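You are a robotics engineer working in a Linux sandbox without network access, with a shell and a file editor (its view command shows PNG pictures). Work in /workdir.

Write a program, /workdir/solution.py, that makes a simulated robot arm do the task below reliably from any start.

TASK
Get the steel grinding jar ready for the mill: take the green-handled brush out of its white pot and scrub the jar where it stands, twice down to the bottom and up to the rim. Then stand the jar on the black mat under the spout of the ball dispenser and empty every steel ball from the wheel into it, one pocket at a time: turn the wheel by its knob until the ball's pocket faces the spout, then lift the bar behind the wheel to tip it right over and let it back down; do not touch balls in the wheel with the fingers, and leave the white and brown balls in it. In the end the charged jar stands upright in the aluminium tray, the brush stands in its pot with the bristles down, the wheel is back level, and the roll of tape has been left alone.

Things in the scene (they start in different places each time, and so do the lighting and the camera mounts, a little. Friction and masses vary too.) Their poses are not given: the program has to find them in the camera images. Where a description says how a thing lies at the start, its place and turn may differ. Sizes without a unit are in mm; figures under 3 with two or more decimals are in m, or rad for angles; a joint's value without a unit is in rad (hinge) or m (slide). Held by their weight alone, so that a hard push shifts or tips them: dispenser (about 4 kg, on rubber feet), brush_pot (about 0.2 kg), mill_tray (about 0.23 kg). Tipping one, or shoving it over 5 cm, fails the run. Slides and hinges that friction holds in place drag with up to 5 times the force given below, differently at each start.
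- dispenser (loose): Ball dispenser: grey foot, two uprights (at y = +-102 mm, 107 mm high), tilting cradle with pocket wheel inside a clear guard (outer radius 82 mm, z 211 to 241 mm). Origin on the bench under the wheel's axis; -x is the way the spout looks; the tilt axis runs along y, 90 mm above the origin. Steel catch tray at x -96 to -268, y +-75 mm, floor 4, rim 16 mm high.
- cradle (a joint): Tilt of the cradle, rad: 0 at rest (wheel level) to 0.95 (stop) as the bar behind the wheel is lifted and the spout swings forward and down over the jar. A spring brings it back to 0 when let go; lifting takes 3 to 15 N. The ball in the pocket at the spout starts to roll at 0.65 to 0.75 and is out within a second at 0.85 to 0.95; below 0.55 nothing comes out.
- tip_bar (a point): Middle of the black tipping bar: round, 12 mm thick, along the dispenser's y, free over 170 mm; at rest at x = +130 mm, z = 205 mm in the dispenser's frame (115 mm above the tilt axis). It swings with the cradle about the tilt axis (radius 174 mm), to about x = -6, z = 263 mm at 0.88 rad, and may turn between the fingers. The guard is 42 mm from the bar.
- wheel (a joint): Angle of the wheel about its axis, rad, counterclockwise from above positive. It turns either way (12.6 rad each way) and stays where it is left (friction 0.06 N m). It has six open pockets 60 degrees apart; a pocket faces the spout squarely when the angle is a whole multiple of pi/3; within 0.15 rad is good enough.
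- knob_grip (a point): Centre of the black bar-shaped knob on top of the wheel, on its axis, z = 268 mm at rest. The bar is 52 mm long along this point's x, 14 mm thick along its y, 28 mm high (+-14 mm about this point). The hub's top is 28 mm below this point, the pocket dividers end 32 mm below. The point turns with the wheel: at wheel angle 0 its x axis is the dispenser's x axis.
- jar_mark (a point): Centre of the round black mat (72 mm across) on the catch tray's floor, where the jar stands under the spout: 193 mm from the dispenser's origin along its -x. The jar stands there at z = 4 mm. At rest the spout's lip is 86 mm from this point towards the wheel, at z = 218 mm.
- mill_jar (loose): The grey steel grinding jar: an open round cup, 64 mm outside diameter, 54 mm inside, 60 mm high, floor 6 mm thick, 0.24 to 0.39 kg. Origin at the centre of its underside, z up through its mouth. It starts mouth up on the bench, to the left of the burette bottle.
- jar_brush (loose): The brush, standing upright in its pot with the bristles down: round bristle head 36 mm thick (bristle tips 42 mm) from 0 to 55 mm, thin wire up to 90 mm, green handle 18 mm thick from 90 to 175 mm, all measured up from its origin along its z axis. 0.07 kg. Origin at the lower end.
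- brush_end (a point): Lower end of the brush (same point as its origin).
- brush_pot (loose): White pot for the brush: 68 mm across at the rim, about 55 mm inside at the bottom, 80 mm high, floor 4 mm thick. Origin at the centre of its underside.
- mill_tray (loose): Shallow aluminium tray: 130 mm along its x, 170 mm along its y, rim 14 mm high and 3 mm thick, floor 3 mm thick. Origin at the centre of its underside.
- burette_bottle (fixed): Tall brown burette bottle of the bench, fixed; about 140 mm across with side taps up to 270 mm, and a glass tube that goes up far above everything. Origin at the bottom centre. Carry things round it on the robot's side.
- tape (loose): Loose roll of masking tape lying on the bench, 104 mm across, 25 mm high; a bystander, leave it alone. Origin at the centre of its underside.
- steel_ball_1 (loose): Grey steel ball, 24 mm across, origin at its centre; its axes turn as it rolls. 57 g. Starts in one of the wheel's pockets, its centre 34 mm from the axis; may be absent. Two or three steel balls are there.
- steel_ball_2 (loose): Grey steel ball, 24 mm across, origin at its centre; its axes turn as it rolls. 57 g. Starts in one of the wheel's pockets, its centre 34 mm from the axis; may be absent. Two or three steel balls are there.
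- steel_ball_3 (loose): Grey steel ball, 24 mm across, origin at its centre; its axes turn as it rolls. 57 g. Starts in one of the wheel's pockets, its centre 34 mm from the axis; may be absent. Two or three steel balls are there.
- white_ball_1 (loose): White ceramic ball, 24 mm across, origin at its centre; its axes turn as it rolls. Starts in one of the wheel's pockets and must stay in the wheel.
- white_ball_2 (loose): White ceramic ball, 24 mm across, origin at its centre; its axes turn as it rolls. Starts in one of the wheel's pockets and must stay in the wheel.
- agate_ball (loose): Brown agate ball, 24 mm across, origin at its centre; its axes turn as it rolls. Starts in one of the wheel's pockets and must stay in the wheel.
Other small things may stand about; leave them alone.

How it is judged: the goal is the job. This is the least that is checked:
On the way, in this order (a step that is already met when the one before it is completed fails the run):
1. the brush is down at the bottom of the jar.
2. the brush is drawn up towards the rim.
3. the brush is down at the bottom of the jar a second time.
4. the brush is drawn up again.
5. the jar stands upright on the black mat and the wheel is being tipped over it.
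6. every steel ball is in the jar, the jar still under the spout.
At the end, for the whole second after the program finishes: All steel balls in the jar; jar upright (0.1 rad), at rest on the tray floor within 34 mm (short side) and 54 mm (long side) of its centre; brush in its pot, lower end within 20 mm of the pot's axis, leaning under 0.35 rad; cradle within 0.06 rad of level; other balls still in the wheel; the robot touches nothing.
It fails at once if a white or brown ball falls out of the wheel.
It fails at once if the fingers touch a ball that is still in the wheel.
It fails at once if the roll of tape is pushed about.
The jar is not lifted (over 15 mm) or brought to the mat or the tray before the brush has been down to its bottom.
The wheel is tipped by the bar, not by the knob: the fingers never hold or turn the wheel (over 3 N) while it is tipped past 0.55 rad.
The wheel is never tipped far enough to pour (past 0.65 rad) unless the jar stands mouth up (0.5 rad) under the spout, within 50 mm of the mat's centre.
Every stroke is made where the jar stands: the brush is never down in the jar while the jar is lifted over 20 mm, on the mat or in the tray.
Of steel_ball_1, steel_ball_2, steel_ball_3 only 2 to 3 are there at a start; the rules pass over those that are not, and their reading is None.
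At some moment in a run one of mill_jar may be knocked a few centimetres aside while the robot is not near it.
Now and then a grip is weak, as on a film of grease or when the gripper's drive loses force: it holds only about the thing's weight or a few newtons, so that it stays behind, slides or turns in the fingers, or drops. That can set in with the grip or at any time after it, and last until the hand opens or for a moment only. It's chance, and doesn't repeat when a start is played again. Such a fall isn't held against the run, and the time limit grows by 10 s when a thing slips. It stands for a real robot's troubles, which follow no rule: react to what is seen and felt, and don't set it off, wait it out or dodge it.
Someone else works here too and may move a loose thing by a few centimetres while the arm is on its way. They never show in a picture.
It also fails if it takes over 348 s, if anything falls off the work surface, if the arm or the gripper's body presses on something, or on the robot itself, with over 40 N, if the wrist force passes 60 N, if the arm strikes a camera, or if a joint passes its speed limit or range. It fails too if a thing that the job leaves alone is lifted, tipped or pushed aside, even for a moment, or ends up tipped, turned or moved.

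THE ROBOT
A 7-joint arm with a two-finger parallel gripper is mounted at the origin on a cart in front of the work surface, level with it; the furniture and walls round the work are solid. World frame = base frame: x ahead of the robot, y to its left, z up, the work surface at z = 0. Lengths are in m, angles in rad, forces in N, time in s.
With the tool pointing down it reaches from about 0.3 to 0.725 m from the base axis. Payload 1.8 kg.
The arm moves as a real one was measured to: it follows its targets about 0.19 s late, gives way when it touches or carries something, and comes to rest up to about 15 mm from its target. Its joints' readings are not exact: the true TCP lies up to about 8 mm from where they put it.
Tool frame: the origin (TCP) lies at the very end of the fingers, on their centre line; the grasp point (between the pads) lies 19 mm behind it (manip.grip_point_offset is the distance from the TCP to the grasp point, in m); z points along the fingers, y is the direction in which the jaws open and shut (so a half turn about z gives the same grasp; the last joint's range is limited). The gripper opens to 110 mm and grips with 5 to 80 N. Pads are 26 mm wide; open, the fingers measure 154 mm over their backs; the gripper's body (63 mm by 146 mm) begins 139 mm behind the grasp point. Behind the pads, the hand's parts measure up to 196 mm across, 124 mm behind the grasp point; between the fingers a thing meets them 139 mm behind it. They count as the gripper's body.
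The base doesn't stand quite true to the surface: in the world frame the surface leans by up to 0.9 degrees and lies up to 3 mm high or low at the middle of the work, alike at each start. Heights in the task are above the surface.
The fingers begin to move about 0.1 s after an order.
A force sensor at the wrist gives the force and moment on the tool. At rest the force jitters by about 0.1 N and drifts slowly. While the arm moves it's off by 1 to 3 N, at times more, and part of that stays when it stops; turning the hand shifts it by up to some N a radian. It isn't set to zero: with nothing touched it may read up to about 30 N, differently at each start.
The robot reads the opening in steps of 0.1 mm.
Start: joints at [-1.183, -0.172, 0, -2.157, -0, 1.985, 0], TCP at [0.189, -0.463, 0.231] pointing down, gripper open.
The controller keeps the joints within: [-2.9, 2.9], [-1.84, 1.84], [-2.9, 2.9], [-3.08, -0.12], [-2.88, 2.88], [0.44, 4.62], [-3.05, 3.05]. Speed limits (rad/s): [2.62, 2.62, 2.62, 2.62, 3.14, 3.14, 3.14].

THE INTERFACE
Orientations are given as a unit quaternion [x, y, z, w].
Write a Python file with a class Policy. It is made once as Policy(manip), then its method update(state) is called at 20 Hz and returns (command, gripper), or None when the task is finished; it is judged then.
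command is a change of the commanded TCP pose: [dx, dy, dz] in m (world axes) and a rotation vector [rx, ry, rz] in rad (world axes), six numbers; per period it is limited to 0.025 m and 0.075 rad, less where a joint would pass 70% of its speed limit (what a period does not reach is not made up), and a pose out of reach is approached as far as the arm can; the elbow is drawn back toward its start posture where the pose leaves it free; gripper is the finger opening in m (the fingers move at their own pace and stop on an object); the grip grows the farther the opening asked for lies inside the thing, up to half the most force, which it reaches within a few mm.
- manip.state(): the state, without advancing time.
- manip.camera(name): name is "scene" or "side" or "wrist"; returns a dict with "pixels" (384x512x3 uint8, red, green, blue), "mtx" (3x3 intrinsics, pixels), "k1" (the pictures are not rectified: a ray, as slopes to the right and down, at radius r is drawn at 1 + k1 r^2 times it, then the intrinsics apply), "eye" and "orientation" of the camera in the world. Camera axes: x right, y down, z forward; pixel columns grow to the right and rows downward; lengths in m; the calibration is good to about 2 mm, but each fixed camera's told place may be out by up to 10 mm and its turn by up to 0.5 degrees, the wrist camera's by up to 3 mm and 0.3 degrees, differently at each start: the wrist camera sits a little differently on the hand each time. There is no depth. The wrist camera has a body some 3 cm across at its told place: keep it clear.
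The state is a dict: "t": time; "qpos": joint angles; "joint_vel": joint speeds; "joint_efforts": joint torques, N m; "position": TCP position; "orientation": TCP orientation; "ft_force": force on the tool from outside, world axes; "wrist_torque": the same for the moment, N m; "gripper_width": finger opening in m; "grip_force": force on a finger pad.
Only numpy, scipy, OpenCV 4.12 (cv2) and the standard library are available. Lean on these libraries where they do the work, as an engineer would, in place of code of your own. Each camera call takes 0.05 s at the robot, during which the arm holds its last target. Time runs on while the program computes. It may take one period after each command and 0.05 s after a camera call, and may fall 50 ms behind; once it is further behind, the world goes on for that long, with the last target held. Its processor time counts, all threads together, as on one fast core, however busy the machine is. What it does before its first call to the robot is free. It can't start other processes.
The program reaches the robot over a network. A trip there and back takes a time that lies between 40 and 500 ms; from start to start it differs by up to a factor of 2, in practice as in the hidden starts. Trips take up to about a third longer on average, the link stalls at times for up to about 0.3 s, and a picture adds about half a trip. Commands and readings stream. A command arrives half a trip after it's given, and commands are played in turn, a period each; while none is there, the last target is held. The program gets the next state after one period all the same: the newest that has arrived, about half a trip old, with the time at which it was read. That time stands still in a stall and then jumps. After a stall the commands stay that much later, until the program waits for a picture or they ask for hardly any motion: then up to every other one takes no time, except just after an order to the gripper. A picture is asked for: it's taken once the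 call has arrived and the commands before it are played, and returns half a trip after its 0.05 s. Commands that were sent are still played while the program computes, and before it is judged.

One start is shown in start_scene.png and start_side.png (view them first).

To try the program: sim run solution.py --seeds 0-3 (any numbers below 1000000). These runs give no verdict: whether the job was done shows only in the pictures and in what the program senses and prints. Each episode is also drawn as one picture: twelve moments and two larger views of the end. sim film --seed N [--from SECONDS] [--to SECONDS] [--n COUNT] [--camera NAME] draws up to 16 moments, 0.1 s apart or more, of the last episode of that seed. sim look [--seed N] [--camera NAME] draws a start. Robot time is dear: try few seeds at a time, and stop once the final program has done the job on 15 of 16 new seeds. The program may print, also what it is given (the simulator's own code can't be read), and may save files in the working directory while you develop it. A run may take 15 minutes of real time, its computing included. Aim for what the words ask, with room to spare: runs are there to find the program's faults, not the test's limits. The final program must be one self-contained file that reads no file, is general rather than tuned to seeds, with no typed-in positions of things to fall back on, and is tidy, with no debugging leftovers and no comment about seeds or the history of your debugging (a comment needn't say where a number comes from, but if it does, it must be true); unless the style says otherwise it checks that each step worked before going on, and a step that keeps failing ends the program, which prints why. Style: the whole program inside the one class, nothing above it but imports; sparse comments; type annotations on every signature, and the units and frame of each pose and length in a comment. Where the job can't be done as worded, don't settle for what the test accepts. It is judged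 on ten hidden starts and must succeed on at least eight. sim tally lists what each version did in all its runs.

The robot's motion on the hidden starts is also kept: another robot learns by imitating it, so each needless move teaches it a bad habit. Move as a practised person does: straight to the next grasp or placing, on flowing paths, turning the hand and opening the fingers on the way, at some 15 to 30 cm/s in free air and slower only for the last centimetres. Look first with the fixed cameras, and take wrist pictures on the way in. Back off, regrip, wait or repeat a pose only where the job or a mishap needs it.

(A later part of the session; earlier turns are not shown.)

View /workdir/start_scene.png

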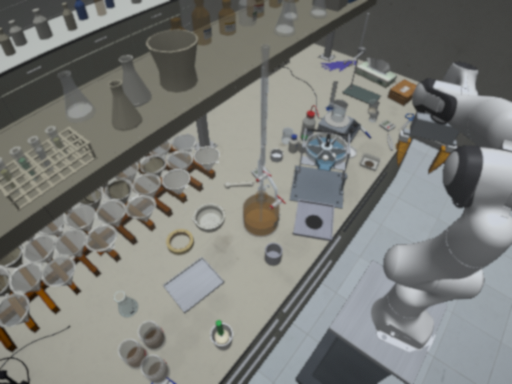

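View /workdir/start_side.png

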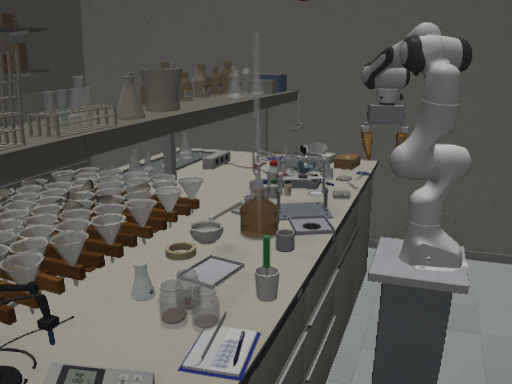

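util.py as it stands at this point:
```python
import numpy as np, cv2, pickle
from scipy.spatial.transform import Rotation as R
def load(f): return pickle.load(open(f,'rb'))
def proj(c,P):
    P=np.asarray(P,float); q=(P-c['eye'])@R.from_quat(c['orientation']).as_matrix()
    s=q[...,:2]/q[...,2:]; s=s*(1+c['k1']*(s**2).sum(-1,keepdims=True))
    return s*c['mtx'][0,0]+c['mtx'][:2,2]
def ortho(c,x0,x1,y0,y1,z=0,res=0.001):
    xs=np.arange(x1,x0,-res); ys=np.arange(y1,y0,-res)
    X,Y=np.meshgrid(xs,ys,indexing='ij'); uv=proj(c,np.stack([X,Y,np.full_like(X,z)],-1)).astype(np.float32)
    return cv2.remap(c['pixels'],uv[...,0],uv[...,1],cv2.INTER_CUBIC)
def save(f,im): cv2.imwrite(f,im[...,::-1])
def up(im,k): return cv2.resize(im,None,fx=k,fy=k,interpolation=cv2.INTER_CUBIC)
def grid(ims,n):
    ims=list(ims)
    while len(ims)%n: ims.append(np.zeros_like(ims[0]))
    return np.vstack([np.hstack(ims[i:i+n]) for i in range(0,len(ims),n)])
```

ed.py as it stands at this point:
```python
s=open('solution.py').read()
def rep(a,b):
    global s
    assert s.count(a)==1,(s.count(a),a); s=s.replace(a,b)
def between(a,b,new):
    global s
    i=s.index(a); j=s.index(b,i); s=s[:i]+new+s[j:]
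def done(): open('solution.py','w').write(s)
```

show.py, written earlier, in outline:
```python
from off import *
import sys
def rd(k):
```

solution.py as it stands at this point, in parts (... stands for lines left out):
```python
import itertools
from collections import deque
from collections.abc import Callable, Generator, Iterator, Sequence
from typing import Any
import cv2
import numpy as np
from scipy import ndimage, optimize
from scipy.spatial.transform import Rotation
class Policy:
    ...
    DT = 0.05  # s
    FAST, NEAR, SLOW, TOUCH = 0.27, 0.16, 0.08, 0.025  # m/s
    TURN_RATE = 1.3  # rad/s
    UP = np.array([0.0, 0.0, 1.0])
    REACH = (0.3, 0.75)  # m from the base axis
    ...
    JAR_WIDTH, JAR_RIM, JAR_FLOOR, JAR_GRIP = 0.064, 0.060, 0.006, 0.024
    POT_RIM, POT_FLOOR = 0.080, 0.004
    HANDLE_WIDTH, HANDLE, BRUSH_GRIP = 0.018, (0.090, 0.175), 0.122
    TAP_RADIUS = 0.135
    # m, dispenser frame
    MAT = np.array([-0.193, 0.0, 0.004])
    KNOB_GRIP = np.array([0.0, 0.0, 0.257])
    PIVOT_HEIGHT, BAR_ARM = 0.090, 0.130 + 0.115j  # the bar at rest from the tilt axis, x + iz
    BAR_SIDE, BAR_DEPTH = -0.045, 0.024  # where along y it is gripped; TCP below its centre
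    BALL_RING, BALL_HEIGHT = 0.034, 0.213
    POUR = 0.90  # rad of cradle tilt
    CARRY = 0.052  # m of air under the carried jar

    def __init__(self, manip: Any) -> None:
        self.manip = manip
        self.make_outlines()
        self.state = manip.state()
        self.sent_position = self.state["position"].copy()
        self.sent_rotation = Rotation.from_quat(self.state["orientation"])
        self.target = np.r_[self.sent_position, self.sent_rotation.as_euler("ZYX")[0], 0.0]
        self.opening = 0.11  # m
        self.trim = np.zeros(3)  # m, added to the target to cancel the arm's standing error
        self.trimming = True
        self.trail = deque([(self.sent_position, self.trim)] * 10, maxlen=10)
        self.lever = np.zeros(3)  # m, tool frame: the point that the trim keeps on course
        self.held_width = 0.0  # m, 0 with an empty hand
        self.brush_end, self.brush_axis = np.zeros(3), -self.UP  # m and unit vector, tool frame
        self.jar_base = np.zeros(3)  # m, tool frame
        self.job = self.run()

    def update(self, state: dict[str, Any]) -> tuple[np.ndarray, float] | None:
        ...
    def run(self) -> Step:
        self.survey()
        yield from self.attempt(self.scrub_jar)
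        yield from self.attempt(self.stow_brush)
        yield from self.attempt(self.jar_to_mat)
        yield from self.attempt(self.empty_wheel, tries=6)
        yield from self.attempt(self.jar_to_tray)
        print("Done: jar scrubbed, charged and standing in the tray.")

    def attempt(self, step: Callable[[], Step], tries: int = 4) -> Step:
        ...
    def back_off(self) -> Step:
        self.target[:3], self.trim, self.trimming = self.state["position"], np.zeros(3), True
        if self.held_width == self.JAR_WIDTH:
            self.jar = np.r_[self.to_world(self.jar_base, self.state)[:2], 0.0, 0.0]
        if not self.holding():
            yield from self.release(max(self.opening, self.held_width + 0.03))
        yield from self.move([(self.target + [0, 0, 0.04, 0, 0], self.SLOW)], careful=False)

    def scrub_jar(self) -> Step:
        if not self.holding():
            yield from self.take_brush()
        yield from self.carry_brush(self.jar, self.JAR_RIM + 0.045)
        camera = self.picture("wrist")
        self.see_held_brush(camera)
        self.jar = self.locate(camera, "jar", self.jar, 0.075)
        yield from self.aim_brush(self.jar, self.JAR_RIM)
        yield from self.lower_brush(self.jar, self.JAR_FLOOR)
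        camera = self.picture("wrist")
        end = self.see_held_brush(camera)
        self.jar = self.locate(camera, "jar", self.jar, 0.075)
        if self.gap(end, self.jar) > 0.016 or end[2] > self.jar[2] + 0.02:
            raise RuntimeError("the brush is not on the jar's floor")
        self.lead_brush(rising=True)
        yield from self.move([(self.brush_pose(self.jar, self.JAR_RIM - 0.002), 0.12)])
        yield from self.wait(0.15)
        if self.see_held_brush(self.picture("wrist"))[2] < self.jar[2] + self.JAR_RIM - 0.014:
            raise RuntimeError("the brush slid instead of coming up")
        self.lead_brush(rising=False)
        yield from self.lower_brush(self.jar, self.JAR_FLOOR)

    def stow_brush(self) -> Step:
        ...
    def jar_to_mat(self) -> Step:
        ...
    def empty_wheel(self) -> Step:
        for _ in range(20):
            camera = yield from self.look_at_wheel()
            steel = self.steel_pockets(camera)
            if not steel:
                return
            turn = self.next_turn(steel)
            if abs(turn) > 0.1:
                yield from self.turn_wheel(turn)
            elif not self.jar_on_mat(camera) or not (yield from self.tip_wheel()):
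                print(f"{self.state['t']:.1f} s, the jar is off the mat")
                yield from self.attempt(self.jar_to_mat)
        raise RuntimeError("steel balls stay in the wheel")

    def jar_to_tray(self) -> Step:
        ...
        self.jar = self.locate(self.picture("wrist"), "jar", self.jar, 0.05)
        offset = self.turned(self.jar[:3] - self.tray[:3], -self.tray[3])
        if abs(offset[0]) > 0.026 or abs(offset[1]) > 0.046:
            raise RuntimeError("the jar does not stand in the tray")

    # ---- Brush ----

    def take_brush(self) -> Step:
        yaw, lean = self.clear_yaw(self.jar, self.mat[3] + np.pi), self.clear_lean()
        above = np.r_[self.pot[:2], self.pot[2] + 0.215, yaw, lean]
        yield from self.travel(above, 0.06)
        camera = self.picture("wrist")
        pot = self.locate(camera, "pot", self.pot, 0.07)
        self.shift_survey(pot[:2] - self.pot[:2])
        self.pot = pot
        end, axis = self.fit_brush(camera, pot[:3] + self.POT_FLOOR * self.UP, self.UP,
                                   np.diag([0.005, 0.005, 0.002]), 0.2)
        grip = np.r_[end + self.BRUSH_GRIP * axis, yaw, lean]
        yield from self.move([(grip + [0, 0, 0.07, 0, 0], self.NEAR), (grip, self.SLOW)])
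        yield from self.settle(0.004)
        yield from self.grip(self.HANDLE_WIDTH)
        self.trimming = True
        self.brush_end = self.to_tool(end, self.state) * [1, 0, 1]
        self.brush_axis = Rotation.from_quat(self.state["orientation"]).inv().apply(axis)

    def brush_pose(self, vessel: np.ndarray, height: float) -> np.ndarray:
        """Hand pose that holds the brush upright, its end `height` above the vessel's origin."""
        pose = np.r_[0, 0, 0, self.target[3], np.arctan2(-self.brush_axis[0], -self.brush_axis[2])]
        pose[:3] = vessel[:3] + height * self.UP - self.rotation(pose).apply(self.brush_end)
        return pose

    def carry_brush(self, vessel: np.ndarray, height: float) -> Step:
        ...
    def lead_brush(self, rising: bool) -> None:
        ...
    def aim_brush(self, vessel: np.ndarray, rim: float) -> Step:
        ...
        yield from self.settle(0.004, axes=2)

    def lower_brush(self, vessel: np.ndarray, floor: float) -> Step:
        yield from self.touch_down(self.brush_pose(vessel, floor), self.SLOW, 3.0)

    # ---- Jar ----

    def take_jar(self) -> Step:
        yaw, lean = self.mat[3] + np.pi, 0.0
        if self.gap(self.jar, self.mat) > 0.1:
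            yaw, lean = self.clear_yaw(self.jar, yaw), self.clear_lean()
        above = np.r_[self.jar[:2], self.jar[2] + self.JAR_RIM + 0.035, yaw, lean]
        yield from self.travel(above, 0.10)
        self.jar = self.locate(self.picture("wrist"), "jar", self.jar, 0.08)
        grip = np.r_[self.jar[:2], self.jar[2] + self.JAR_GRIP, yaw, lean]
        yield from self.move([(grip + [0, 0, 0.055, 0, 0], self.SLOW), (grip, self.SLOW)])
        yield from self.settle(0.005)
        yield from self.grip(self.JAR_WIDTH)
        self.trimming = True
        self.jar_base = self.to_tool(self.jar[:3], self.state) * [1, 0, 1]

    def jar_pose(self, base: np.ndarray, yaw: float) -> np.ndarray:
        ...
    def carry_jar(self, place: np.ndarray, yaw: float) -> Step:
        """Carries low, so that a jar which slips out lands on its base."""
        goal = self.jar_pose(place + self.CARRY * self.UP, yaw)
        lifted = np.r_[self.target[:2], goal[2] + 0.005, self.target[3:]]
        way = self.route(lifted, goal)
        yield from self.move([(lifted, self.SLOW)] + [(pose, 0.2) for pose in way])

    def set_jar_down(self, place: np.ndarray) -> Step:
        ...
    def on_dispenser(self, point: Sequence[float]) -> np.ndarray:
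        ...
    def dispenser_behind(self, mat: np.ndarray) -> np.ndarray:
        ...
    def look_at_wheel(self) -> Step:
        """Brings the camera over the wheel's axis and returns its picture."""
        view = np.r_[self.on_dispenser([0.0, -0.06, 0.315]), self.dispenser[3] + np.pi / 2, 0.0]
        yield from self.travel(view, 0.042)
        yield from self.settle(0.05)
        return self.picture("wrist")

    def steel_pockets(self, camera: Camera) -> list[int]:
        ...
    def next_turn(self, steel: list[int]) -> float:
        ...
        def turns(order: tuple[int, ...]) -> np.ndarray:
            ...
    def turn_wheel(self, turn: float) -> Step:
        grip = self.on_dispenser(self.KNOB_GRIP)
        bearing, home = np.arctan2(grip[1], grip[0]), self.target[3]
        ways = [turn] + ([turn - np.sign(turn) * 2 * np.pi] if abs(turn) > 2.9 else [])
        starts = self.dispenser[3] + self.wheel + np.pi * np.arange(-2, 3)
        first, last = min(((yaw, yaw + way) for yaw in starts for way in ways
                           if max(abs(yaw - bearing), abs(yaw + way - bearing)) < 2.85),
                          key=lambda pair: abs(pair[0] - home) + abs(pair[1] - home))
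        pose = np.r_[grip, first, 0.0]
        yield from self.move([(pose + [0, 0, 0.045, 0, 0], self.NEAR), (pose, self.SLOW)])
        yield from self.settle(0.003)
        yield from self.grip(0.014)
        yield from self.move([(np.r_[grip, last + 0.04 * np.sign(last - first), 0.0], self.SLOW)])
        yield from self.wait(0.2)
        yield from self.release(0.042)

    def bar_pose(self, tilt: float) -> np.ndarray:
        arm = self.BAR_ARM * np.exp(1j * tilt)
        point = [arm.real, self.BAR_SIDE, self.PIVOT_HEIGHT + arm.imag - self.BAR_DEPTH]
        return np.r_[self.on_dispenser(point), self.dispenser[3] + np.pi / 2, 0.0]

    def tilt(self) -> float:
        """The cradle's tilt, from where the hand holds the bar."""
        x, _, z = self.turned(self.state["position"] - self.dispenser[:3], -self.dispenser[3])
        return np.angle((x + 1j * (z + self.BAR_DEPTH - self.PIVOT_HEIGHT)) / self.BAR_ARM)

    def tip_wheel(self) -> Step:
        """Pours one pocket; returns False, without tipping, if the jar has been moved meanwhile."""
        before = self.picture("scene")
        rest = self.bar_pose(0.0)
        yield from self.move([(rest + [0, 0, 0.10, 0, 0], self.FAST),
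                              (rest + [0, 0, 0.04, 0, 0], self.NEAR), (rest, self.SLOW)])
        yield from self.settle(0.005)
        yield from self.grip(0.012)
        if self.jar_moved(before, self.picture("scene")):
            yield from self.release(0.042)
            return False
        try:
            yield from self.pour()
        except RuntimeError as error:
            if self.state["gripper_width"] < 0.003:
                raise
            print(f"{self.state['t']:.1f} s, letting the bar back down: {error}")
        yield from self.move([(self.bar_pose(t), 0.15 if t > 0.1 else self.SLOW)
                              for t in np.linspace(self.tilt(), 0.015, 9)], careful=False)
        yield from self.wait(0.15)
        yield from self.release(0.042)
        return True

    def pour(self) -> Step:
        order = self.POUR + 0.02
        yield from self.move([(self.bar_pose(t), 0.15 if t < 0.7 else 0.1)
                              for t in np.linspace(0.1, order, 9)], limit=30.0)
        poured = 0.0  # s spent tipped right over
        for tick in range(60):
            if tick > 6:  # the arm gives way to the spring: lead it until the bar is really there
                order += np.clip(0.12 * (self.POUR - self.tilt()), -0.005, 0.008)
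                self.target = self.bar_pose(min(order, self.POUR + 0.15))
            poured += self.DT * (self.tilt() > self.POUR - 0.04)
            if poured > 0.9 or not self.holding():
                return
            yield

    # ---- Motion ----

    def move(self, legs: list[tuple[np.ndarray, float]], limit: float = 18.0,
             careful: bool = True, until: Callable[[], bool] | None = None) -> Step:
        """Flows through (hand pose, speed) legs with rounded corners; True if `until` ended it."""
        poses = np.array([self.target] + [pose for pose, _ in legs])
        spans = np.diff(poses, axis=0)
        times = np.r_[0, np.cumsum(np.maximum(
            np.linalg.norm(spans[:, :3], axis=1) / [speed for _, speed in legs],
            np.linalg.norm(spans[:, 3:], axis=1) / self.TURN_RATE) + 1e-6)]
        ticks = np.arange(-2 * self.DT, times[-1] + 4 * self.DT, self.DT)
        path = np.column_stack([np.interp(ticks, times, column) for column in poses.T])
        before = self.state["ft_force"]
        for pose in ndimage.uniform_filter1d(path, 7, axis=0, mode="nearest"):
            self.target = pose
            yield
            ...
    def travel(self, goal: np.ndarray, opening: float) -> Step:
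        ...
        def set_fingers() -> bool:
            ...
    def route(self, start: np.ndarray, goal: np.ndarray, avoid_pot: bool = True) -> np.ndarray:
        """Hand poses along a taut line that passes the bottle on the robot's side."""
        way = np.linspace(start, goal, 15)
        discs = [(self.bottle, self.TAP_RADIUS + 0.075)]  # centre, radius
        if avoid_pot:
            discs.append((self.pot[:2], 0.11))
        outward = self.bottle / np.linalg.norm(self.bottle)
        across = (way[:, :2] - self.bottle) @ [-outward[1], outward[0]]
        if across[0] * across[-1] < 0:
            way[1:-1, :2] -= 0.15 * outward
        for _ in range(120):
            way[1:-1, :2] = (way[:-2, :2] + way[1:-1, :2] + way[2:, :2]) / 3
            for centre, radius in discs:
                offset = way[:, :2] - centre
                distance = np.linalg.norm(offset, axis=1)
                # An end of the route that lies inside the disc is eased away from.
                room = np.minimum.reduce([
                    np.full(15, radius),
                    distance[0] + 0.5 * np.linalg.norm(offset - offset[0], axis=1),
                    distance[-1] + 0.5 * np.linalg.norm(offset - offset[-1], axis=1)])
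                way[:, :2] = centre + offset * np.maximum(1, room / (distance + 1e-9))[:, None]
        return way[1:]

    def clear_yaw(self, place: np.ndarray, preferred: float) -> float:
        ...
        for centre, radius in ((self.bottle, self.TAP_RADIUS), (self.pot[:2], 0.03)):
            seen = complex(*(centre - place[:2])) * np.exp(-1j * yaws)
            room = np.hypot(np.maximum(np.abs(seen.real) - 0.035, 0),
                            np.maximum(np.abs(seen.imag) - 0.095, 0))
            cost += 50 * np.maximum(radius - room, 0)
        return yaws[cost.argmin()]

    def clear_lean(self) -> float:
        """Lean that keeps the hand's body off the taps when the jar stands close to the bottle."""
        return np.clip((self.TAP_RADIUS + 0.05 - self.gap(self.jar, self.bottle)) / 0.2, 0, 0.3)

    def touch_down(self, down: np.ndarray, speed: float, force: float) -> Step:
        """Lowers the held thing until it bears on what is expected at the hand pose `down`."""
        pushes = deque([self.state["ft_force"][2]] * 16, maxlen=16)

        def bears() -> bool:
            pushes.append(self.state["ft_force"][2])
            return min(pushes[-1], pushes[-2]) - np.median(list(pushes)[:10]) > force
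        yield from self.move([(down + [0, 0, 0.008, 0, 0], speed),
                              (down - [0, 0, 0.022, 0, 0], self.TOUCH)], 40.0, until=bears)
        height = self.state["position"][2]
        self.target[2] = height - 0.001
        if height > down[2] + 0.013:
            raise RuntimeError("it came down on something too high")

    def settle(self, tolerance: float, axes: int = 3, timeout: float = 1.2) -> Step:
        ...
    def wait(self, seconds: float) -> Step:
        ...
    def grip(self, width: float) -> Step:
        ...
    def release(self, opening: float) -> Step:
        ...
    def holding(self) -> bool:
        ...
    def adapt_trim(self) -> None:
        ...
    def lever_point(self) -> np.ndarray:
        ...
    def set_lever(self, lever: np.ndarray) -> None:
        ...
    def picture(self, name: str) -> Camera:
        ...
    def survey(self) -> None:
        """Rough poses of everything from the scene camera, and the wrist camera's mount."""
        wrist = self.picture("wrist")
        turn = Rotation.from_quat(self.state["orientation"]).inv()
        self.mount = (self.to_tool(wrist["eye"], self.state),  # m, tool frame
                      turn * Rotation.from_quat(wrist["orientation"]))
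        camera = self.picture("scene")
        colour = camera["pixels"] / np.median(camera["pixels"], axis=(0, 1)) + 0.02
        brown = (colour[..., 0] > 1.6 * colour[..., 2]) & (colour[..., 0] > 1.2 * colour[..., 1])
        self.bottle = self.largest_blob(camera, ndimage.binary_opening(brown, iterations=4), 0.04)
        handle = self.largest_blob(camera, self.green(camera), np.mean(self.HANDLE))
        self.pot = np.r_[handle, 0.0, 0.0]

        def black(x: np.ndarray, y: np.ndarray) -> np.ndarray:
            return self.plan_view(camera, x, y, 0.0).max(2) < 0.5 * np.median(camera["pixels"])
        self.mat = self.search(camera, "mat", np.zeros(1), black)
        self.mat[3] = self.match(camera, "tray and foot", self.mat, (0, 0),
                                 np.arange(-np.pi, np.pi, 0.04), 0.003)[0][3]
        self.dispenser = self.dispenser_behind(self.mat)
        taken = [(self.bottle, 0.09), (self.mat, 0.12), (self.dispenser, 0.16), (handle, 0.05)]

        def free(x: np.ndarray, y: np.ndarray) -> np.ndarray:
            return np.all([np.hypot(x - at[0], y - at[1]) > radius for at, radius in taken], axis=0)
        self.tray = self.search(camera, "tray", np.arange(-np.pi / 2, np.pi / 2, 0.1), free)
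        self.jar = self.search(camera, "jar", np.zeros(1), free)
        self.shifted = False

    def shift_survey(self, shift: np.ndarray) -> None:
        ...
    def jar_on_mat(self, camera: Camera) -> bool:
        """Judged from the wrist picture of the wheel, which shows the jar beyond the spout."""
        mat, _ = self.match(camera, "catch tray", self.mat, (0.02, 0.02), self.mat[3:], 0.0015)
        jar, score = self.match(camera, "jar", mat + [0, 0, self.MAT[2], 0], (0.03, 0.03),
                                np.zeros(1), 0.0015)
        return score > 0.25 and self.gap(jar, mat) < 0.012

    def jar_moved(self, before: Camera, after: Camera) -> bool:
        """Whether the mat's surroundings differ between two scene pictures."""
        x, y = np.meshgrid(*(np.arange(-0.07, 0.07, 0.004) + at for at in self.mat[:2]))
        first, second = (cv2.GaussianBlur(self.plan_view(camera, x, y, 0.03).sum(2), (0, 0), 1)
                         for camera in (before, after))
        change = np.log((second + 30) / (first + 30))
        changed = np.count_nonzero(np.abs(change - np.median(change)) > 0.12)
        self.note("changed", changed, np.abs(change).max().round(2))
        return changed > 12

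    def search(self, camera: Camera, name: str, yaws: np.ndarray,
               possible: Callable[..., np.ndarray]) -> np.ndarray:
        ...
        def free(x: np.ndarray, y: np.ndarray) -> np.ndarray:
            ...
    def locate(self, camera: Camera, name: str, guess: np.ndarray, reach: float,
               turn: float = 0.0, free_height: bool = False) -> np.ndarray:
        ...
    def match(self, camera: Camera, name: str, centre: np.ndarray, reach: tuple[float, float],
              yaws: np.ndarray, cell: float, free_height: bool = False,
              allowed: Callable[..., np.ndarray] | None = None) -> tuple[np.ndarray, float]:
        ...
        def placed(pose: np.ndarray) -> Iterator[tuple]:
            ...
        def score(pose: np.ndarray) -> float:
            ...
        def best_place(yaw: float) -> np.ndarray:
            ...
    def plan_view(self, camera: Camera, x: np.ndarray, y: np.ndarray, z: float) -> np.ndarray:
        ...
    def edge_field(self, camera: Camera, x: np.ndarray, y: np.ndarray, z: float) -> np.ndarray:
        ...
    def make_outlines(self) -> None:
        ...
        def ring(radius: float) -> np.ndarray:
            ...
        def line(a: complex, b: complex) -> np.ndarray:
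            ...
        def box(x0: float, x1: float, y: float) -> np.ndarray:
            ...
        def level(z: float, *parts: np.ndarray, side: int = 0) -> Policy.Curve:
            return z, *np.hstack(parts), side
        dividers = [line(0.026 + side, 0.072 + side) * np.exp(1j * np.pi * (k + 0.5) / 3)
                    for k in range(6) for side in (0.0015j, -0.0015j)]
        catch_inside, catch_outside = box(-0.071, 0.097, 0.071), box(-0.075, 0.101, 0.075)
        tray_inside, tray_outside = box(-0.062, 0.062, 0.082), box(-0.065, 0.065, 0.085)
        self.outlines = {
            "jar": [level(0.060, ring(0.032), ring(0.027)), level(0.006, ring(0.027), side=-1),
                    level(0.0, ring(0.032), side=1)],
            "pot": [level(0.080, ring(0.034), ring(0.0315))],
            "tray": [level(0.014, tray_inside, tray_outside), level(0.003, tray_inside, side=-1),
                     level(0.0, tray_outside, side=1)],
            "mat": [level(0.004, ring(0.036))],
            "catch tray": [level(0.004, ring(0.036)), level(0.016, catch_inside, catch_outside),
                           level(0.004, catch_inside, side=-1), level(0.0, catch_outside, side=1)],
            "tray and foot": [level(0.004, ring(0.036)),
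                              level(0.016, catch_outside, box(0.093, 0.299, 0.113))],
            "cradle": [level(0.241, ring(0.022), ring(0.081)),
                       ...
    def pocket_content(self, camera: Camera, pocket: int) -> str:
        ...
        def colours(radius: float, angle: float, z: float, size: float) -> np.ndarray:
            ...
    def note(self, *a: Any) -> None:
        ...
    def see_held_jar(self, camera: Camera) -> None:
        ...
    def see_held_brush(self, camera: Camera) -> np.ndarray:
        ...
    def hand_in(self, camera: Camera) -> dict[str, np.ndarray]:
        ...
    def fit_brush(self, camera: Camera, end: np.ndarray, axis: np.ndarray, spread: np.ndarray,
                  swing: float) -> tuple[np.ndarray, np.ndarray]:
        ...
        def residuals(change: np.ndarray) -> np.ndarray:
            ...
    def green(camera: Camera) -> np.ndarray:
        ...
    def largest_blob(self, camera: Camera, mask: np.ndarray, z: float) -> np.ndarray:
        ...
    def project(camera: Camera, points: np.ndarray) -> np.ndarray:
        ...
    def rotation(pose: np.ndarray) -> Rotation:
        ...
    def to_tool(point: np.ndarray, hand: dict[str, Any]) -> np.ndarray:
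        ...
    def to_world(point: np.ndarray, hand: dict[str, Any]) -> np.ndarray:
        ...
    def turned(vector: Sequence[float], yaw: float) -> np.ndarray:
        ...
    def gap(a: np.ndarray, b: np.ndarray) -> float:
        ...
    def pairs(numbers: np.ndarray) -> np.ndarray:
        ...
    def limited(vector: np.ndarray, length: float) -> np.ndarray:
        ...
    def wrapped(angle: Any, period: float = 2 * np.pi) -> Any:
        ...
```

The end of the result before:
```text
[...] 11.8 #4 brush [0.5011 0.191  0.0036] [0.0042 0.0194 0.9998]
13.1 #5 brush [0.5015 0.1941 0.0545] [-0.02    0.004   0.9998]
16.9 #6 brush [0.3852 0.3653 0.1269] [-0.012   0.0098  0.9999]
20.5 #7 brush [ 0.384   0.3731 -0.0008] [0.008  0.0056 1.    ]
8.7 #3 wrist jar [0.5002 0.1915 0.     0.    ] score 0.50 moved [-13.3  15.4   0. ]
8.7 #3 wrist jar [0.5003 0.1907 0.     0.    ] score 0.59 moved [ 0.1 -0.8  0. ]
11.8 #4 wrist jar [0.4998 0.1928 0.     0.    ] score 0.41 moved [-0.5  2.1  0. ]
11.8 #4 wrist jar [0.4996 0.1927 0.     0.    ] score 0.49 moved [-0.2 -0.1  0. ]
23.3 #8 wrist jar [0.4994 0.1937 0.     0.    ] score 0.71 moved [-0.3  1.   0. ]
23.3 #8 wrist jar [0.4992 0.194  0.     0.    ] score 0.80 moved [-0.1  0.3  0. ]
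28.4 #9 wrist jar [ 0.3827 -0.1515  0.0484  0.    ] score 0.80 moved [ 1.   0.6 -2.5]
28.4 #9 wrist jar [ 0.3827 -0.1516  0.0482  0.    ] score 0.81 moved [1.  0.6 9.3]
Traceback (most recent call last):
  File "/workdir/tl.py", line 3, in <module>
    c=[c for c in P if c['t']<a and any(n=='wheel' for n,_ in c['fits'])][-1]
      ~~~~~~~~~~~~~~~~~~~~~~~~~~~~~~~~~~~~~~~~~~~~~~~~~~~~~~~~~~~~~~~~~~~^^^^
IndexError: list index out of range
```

```bash
cd /workdir; sim film --seed 1 --from 39.8 --to 41.3 --n 16 --camera wrist; python3 -c "
from util import *
import glob,os
f=max(glob.glob('pics/part*'),key=os.path.getmtime); im=cv2.imread(f)[...,::-1]
save('a.png',grid([up(im[r*225:r*225+150,c*300:c*300+170],2.6) for r in range(4) for c in range(4)],4))"
```

View /workdir/a.png

```text
picture: /workdir/pics/part_1_1.png
```

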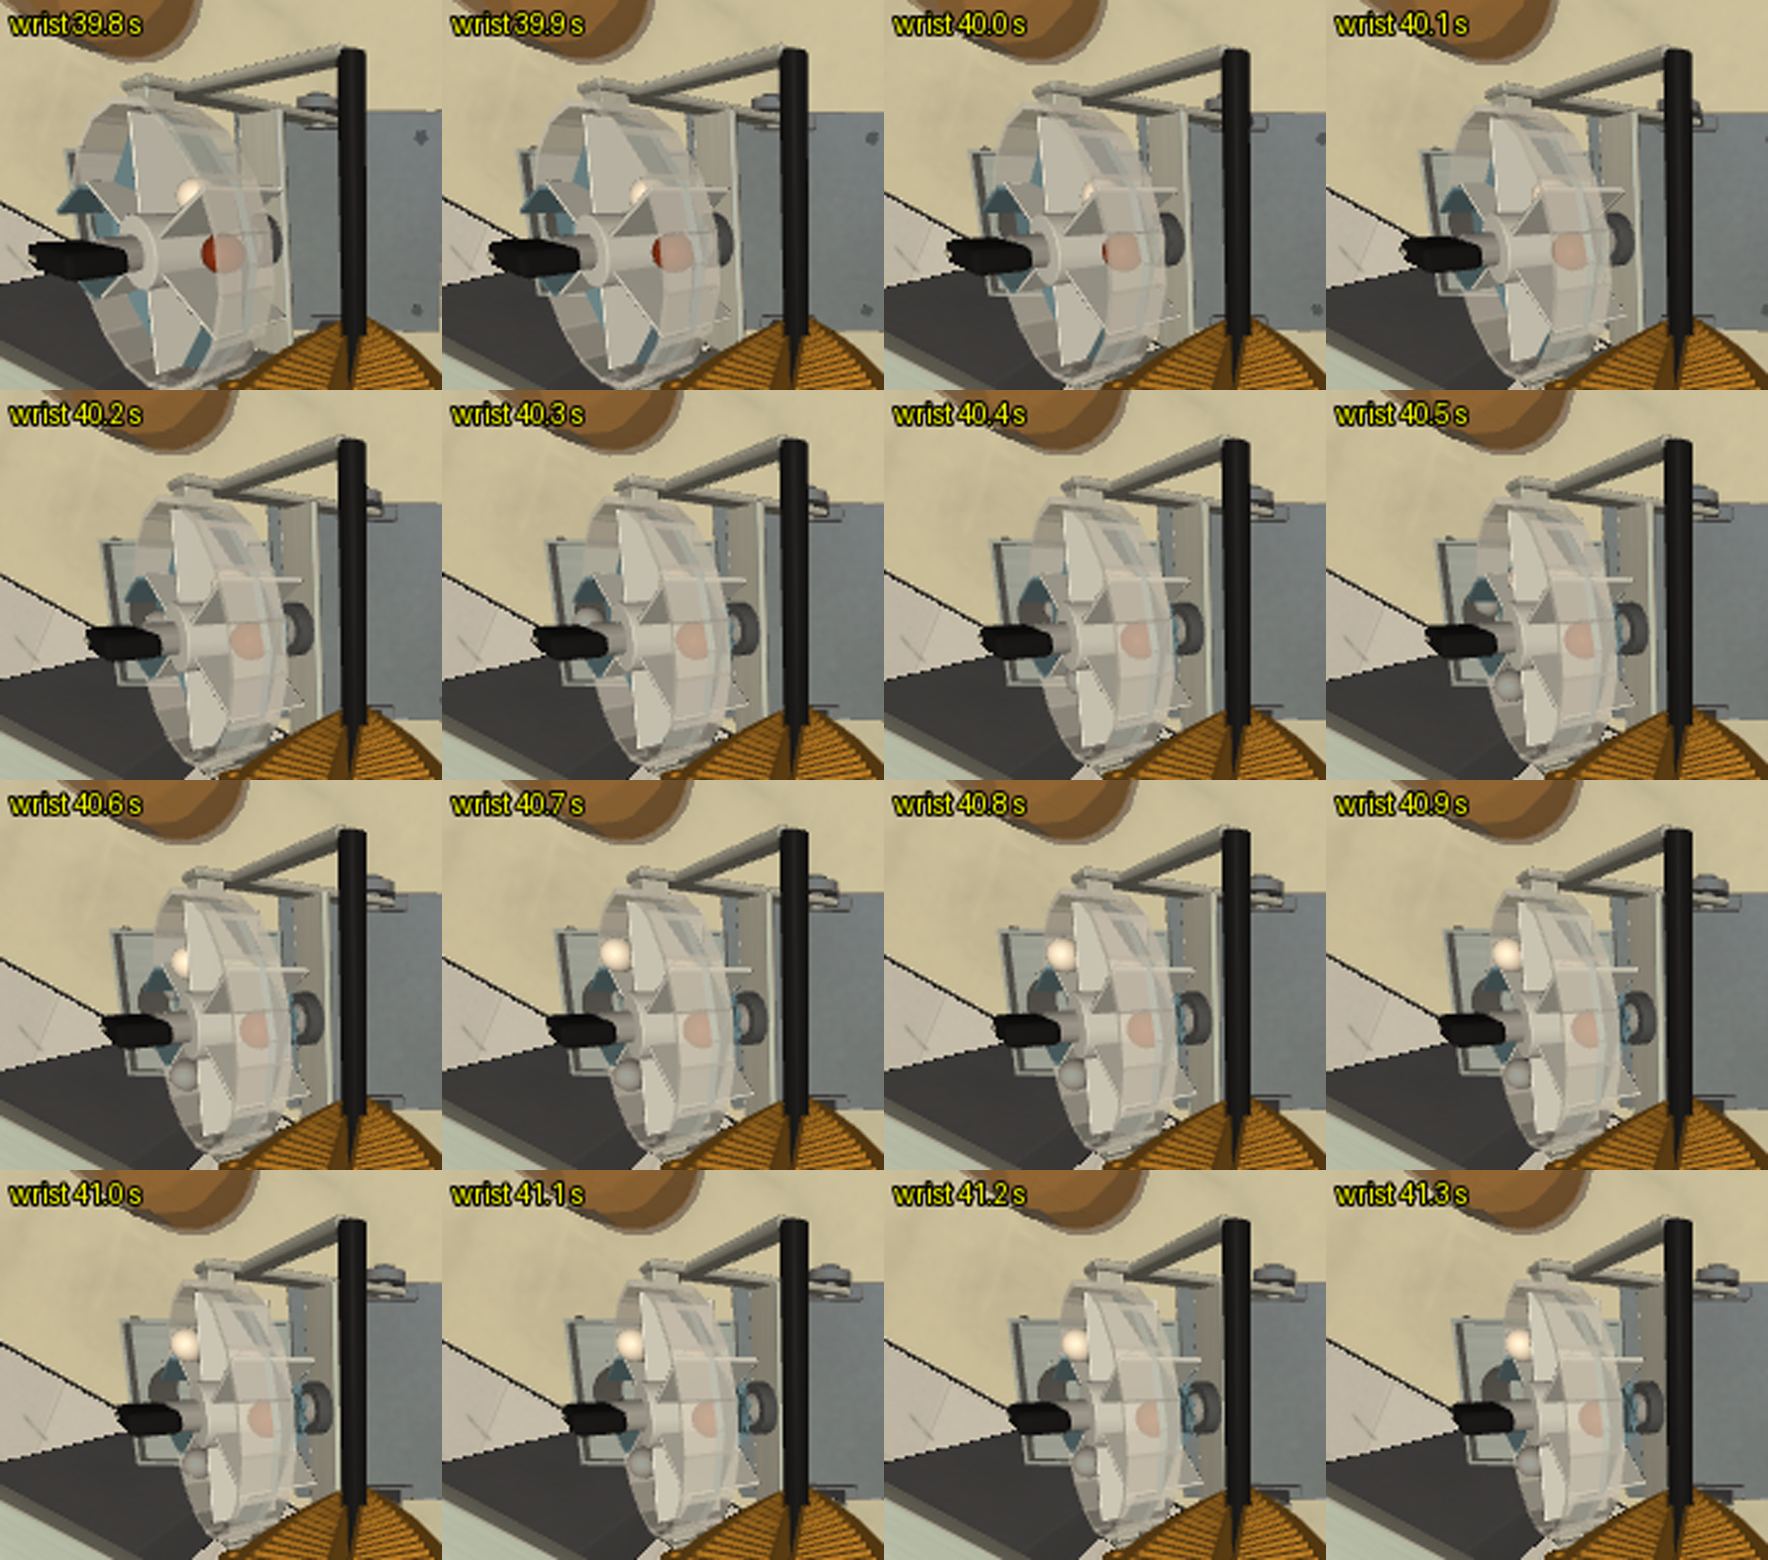

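```bash
cd /workdir; python3 - <<'E'
from ed import *
between('''    def tip_wheel''','''    # ---- Motion''','''    def tip_wheel(self) -> Step:
        """Pours one pocket; returns False, without pouring, if the jar is moved meanwhile."""
        before = self.picture("scene")
        rest = self.bar_pose(0.0)
        yield from self.move([(rest + [0, 0, 0.10, 0, 0], self.FAST),
                              (rest + [0, 0, 0.025, 0, 0], self.NEAR), (rest, self.SLOW)])
        yield from self.settle(0.006)
        yield from self.grip(0.012)
        jar_stayed = True
        try:
            jar_stayed = yield from self.pour(before)
        except RuntimeError as error:
            if self.state["gripper_width"] < 0.003:
                raise
            print(f"{self.state['t']:.1f} s, letting the bar back down: {error}")
        yield from self.move([(self.bar_pose(tilt), self.NEAR if tilt > 0.1 else self.SLOW)
                              for tilt in np.linspace(self.tilt(), 0.0, 10)], careful=False)
        yield from self.wait(0.15)
        yield from self.release(0.042)
        return jar_stayed

    def pour(self, before: Camera) -> Step:
        order, checked = self.POUR + 0.07, False  # the arm trails its target under the load

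        def jar_gone() -> bool:
            """One last look at the jar, just short of the tilt at which a ball can roll."""
            nonlocal checked
            if checked or self.tilt(self.target) < 0.48:
                return False
            checked = True
            return self.jar_moved(before, self.picture("scene"))
        arc = [(self.bar_pose(tilt), self.NEAR) for tilt in np.linspace(0.1, order, 10)]
        if (yield from self.move(arc, limit=30.0, until=jar_gone)):
            return False
        over = 0.0  # s spent tipped right over
        for tick in range(50):
            if not self.holding():
                raise RuntimeError("the grip was lost")
            over += self.DT * (self.tilt() > self.POUR - 0.045)
            if over > 0.3:
                break
            if tick > 5 and not over:
                order = min(order + 0.01, self.POUR + 0.2)
                self.target = self.bar_pose(order)
            yield
        return True

''')
between('''    def tilt(self)''','''        return np.angle''','''    def tilt(self, hand: np.ndarray | None = None) -> float:
        """The cradle's tilt with the bar held at a hand pose, by default the measured one."""
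        position = self.state["position"] if hand is None else hand[:3]
        x, _, z = self.turned(position - self.dispenser[:3], -self.dispenser[3])
''')
rep("[0.0, -0.06, 0.315]","[-0.005, -0.08, 0.31]")
rep("yield from self.settle(0.05)","yield from self.settle(0.04)")
rep("BAR_SIDE, BAR_DEPTH = -0.045, 0.024","BAR_SIDE, BAR_DEPTH = -0.048, 0.026")
rep("ring(0.022), ring(0.081)","ring(0.022), ring(0.079), ring(0.083)")
rep("self.TAP_RADIUS + 0.075","self.TAP_RADIUS + 0.09")
rep("distance[0] + 0.5 *","distance[0] + 0.8 *")
rep("distance[-1] + 0.5 *","distance[-1] + 0.8 *")
between('''    def clear_lean''','''    def touch_down''','''    def jar_grip(self) -> np.ndarray:
        """Hand pose at the jar, turned and leant clear of the spout, the taps and the brush."""
        yaw = self.mat[3] + np.pi
        if self.gap(self.jar, self.mat) < 0.11:
            overlap = self.turned(self.jar[:3] - self.mat[:3], -self.mat[3])[0] - 0.025
        else:
            yaw = self.clear_yaw(self.jar, yaw)
            overlap = self.TAP_RADIUS + 0.04 - self.gap(self.jar, self.bottle)
        return np.r_[self.jar[:3] + self.JAR_GRIP * self.UP, yaw, np.clip(overlap / 0.16, 0, 0.3)]

''')
between('''    def take_jar''','''        yield from self.settle(0.005)''','''    def take_jar(self) -> Step:
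        yield from self.travel(self.jar_grip() + [0, 0, 0.075, 0, 0], 0.10)
        camera = self.picture("wrist")
        self.jar = self.locate(camera, "jar", self.jar, 0.08)
        self.balls_seen = self.count_balls(camera)
        grip = self.jar_grip()
        yield from self.move([(grip + [0, 0, 0.055, 0, 0], self.NEAR), (grip, 0.1)])
''')
between('''    def take_brush''','''        yield from self.settle(0.004)''','''    def take_brush(self) -> Step:
        """Takes the brush from its pot, or from the jar if it has stayed behind there."""
        in_pot = self.gap(self.brush, self.pot) < self.gap(self.brush, self.jar)
        yaw, lean = self.jar_grip()[3:]
        yield from self.travel(np.r_[(self.pot if in_pot else self.jar)[:2], 0.215, yaw, lean], 0.06)
        camera = self.picture("wrist")
        if in_pot:
            pot = self.locate(camera, "pot", self.pot, 0.07)
            self.shift_survey(pot[:2] - self.pot[:2])
            self.pot, self.brush = pot, pot[:3] + self.POT_FLOOR * self.UP
        else:
            self.jar = self.locate(camera, "jar", self.jar, 0.075)
            self.brush = self.jar[:3] + self.JAR_FLOOR * self.UP
        end, axis = self.fit_brush(camera, self.brush, self.UP, np.diag([0.005, 0.005, 0.002]), 0.2)
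        if np.hypot(*axis[:2]) > 0.1:  # close the jaws across a leaning brush
            yaw += self.wrapped(np.arctan2(axis[1], axis[0]) - yaw, np.pi)
            lean = np.arcsin(self.turned(axis, -yaw)[0])
        grip = np.r_[end + self.BRUSH_GRIP * axis, yaw, lean]
        yield from self.move([(grip + [0, 0, 0.065, 0, 0], self.NEAR), (grip, 0.1)])
''')
rep('''        self.pot = np.r_[handle, 0.0, 0.0]
''','''        self.pot, self.brush = np.r_[handle, 0.0, 0.0], np.r_[handle, self.POT_FLOOR]
''')
rep('''        if not self.holding():
            yield from self.release(max''','''        if self.held_width == self.HANDLE_WIDTH:
            self.brush = self.to_world(self.brush_end, self.state)
        if not self.holding():
            yield from self.release(max''')
rep("[(lifted, self.SLOW)] + [(pose, 0.2)","[(lifted, 0.13)] + [(pose, 0.22)")
rep("(pose + [0, 0, 0.045, 0, 0], self.NEAR), (pose, self.SLOW)]","(pose + [0, 0, 0.04, 0, 0], self.NEAR), (pose, self.SLOW)]")
rep('''            if not steel:
''','''            self.balls = max(self.balls, len(steel))
            if not steel:
''')
rep("        self.job = self.run()","        self.balls = self.balls_seen = 0  # steel balls found in the wheel, and seen in the jar\n        self.job = self.run()")
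rep('''        print("Done: jar scrubbed, charged and standing in the tray.")''','''        print(f"Finished: the jar is in the tray with {self.balls_seen} of {self.balls} balls seen.")''')
rep('''    def jar_moved(''','''    def count_balls(self, camera: Camera) -> int:
        balls = []

        def vacant(x: np.ndarray, y: np.ndarray) -> np.ndarray:
            return np.all([np.hypot(x - self.jar[0], y - self.jar[1]) < 0.018]
                          + [np.hypot(x - at[0], y - at[1]) > 0.02 for at in balls], axis=0)
        for _ in range(self.balls):
            ball, score = self.match(camera, "ball", self.jar + [0, 0, self.JAR_FLOOR, 0],
                                     (0.018, 0.018), np.zeros(1), 0.001, allowed=vacant)
            if score > 0.2:
                balls.append(ball)
        return len(balls)

    def jar_moved(''')
rep('''            "mat": [''','''            "ball": [level(0.012, ring(0.012))],
            "mat": [''')
done()
from show import *
p=mk(); p.balls=3
for k in ('10577','12368','09980','11063'):
    L,P,T=rd(k)
    for c in P:
        if [n for n,_ in c['fits']]==['jar','jar'] and c['t']>40:
            p.jar=c['fits'][1][1]; o=[]
            p.match=lambda *a,**kw:(lambda r:(o.append(round(r[1],2)),r)[1])(solution.Policy.match(p,*a,**kw))
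            print(k,c['t'],p.count_balls(c),o)
E
```

```text
10577 55.7667 2 [np.float64(0.82), np.float64(0.35), np.float64(0.0)]
12368 53.6667 3 [np.float64(0.87), np.float64(0.31), np.float64(0.21)]
12368 92.45 3 [np.float64(0.97), np.float64(0.86), np.float64(0.58)]
12368 102.7 3 [np.float64(0.98), np.float64(0.87), np.float64(0.43)]
09980 63.0583 2 [np.float64(0.93), np.float64(0.36), np.float64(0.07)]
09980 109.325 3 [np.float64(0.79), np.float64(0.64), np.float64(0.69)]
09980 119.6917 3 [np.float64(0.65), np.float64(0.61), np.float64(0.59)]
11063 51.875 3 [np.float64(0.89), np.float64(0.31), np.float64(0.27)]
11063 80.6417 3 [np.float64(0.91), np.float64(0.81), np.float64(0.38)]
11063 92.7667 3 [np.float64(0.77), np.float64(0.71), np.float64(0.38)]
```

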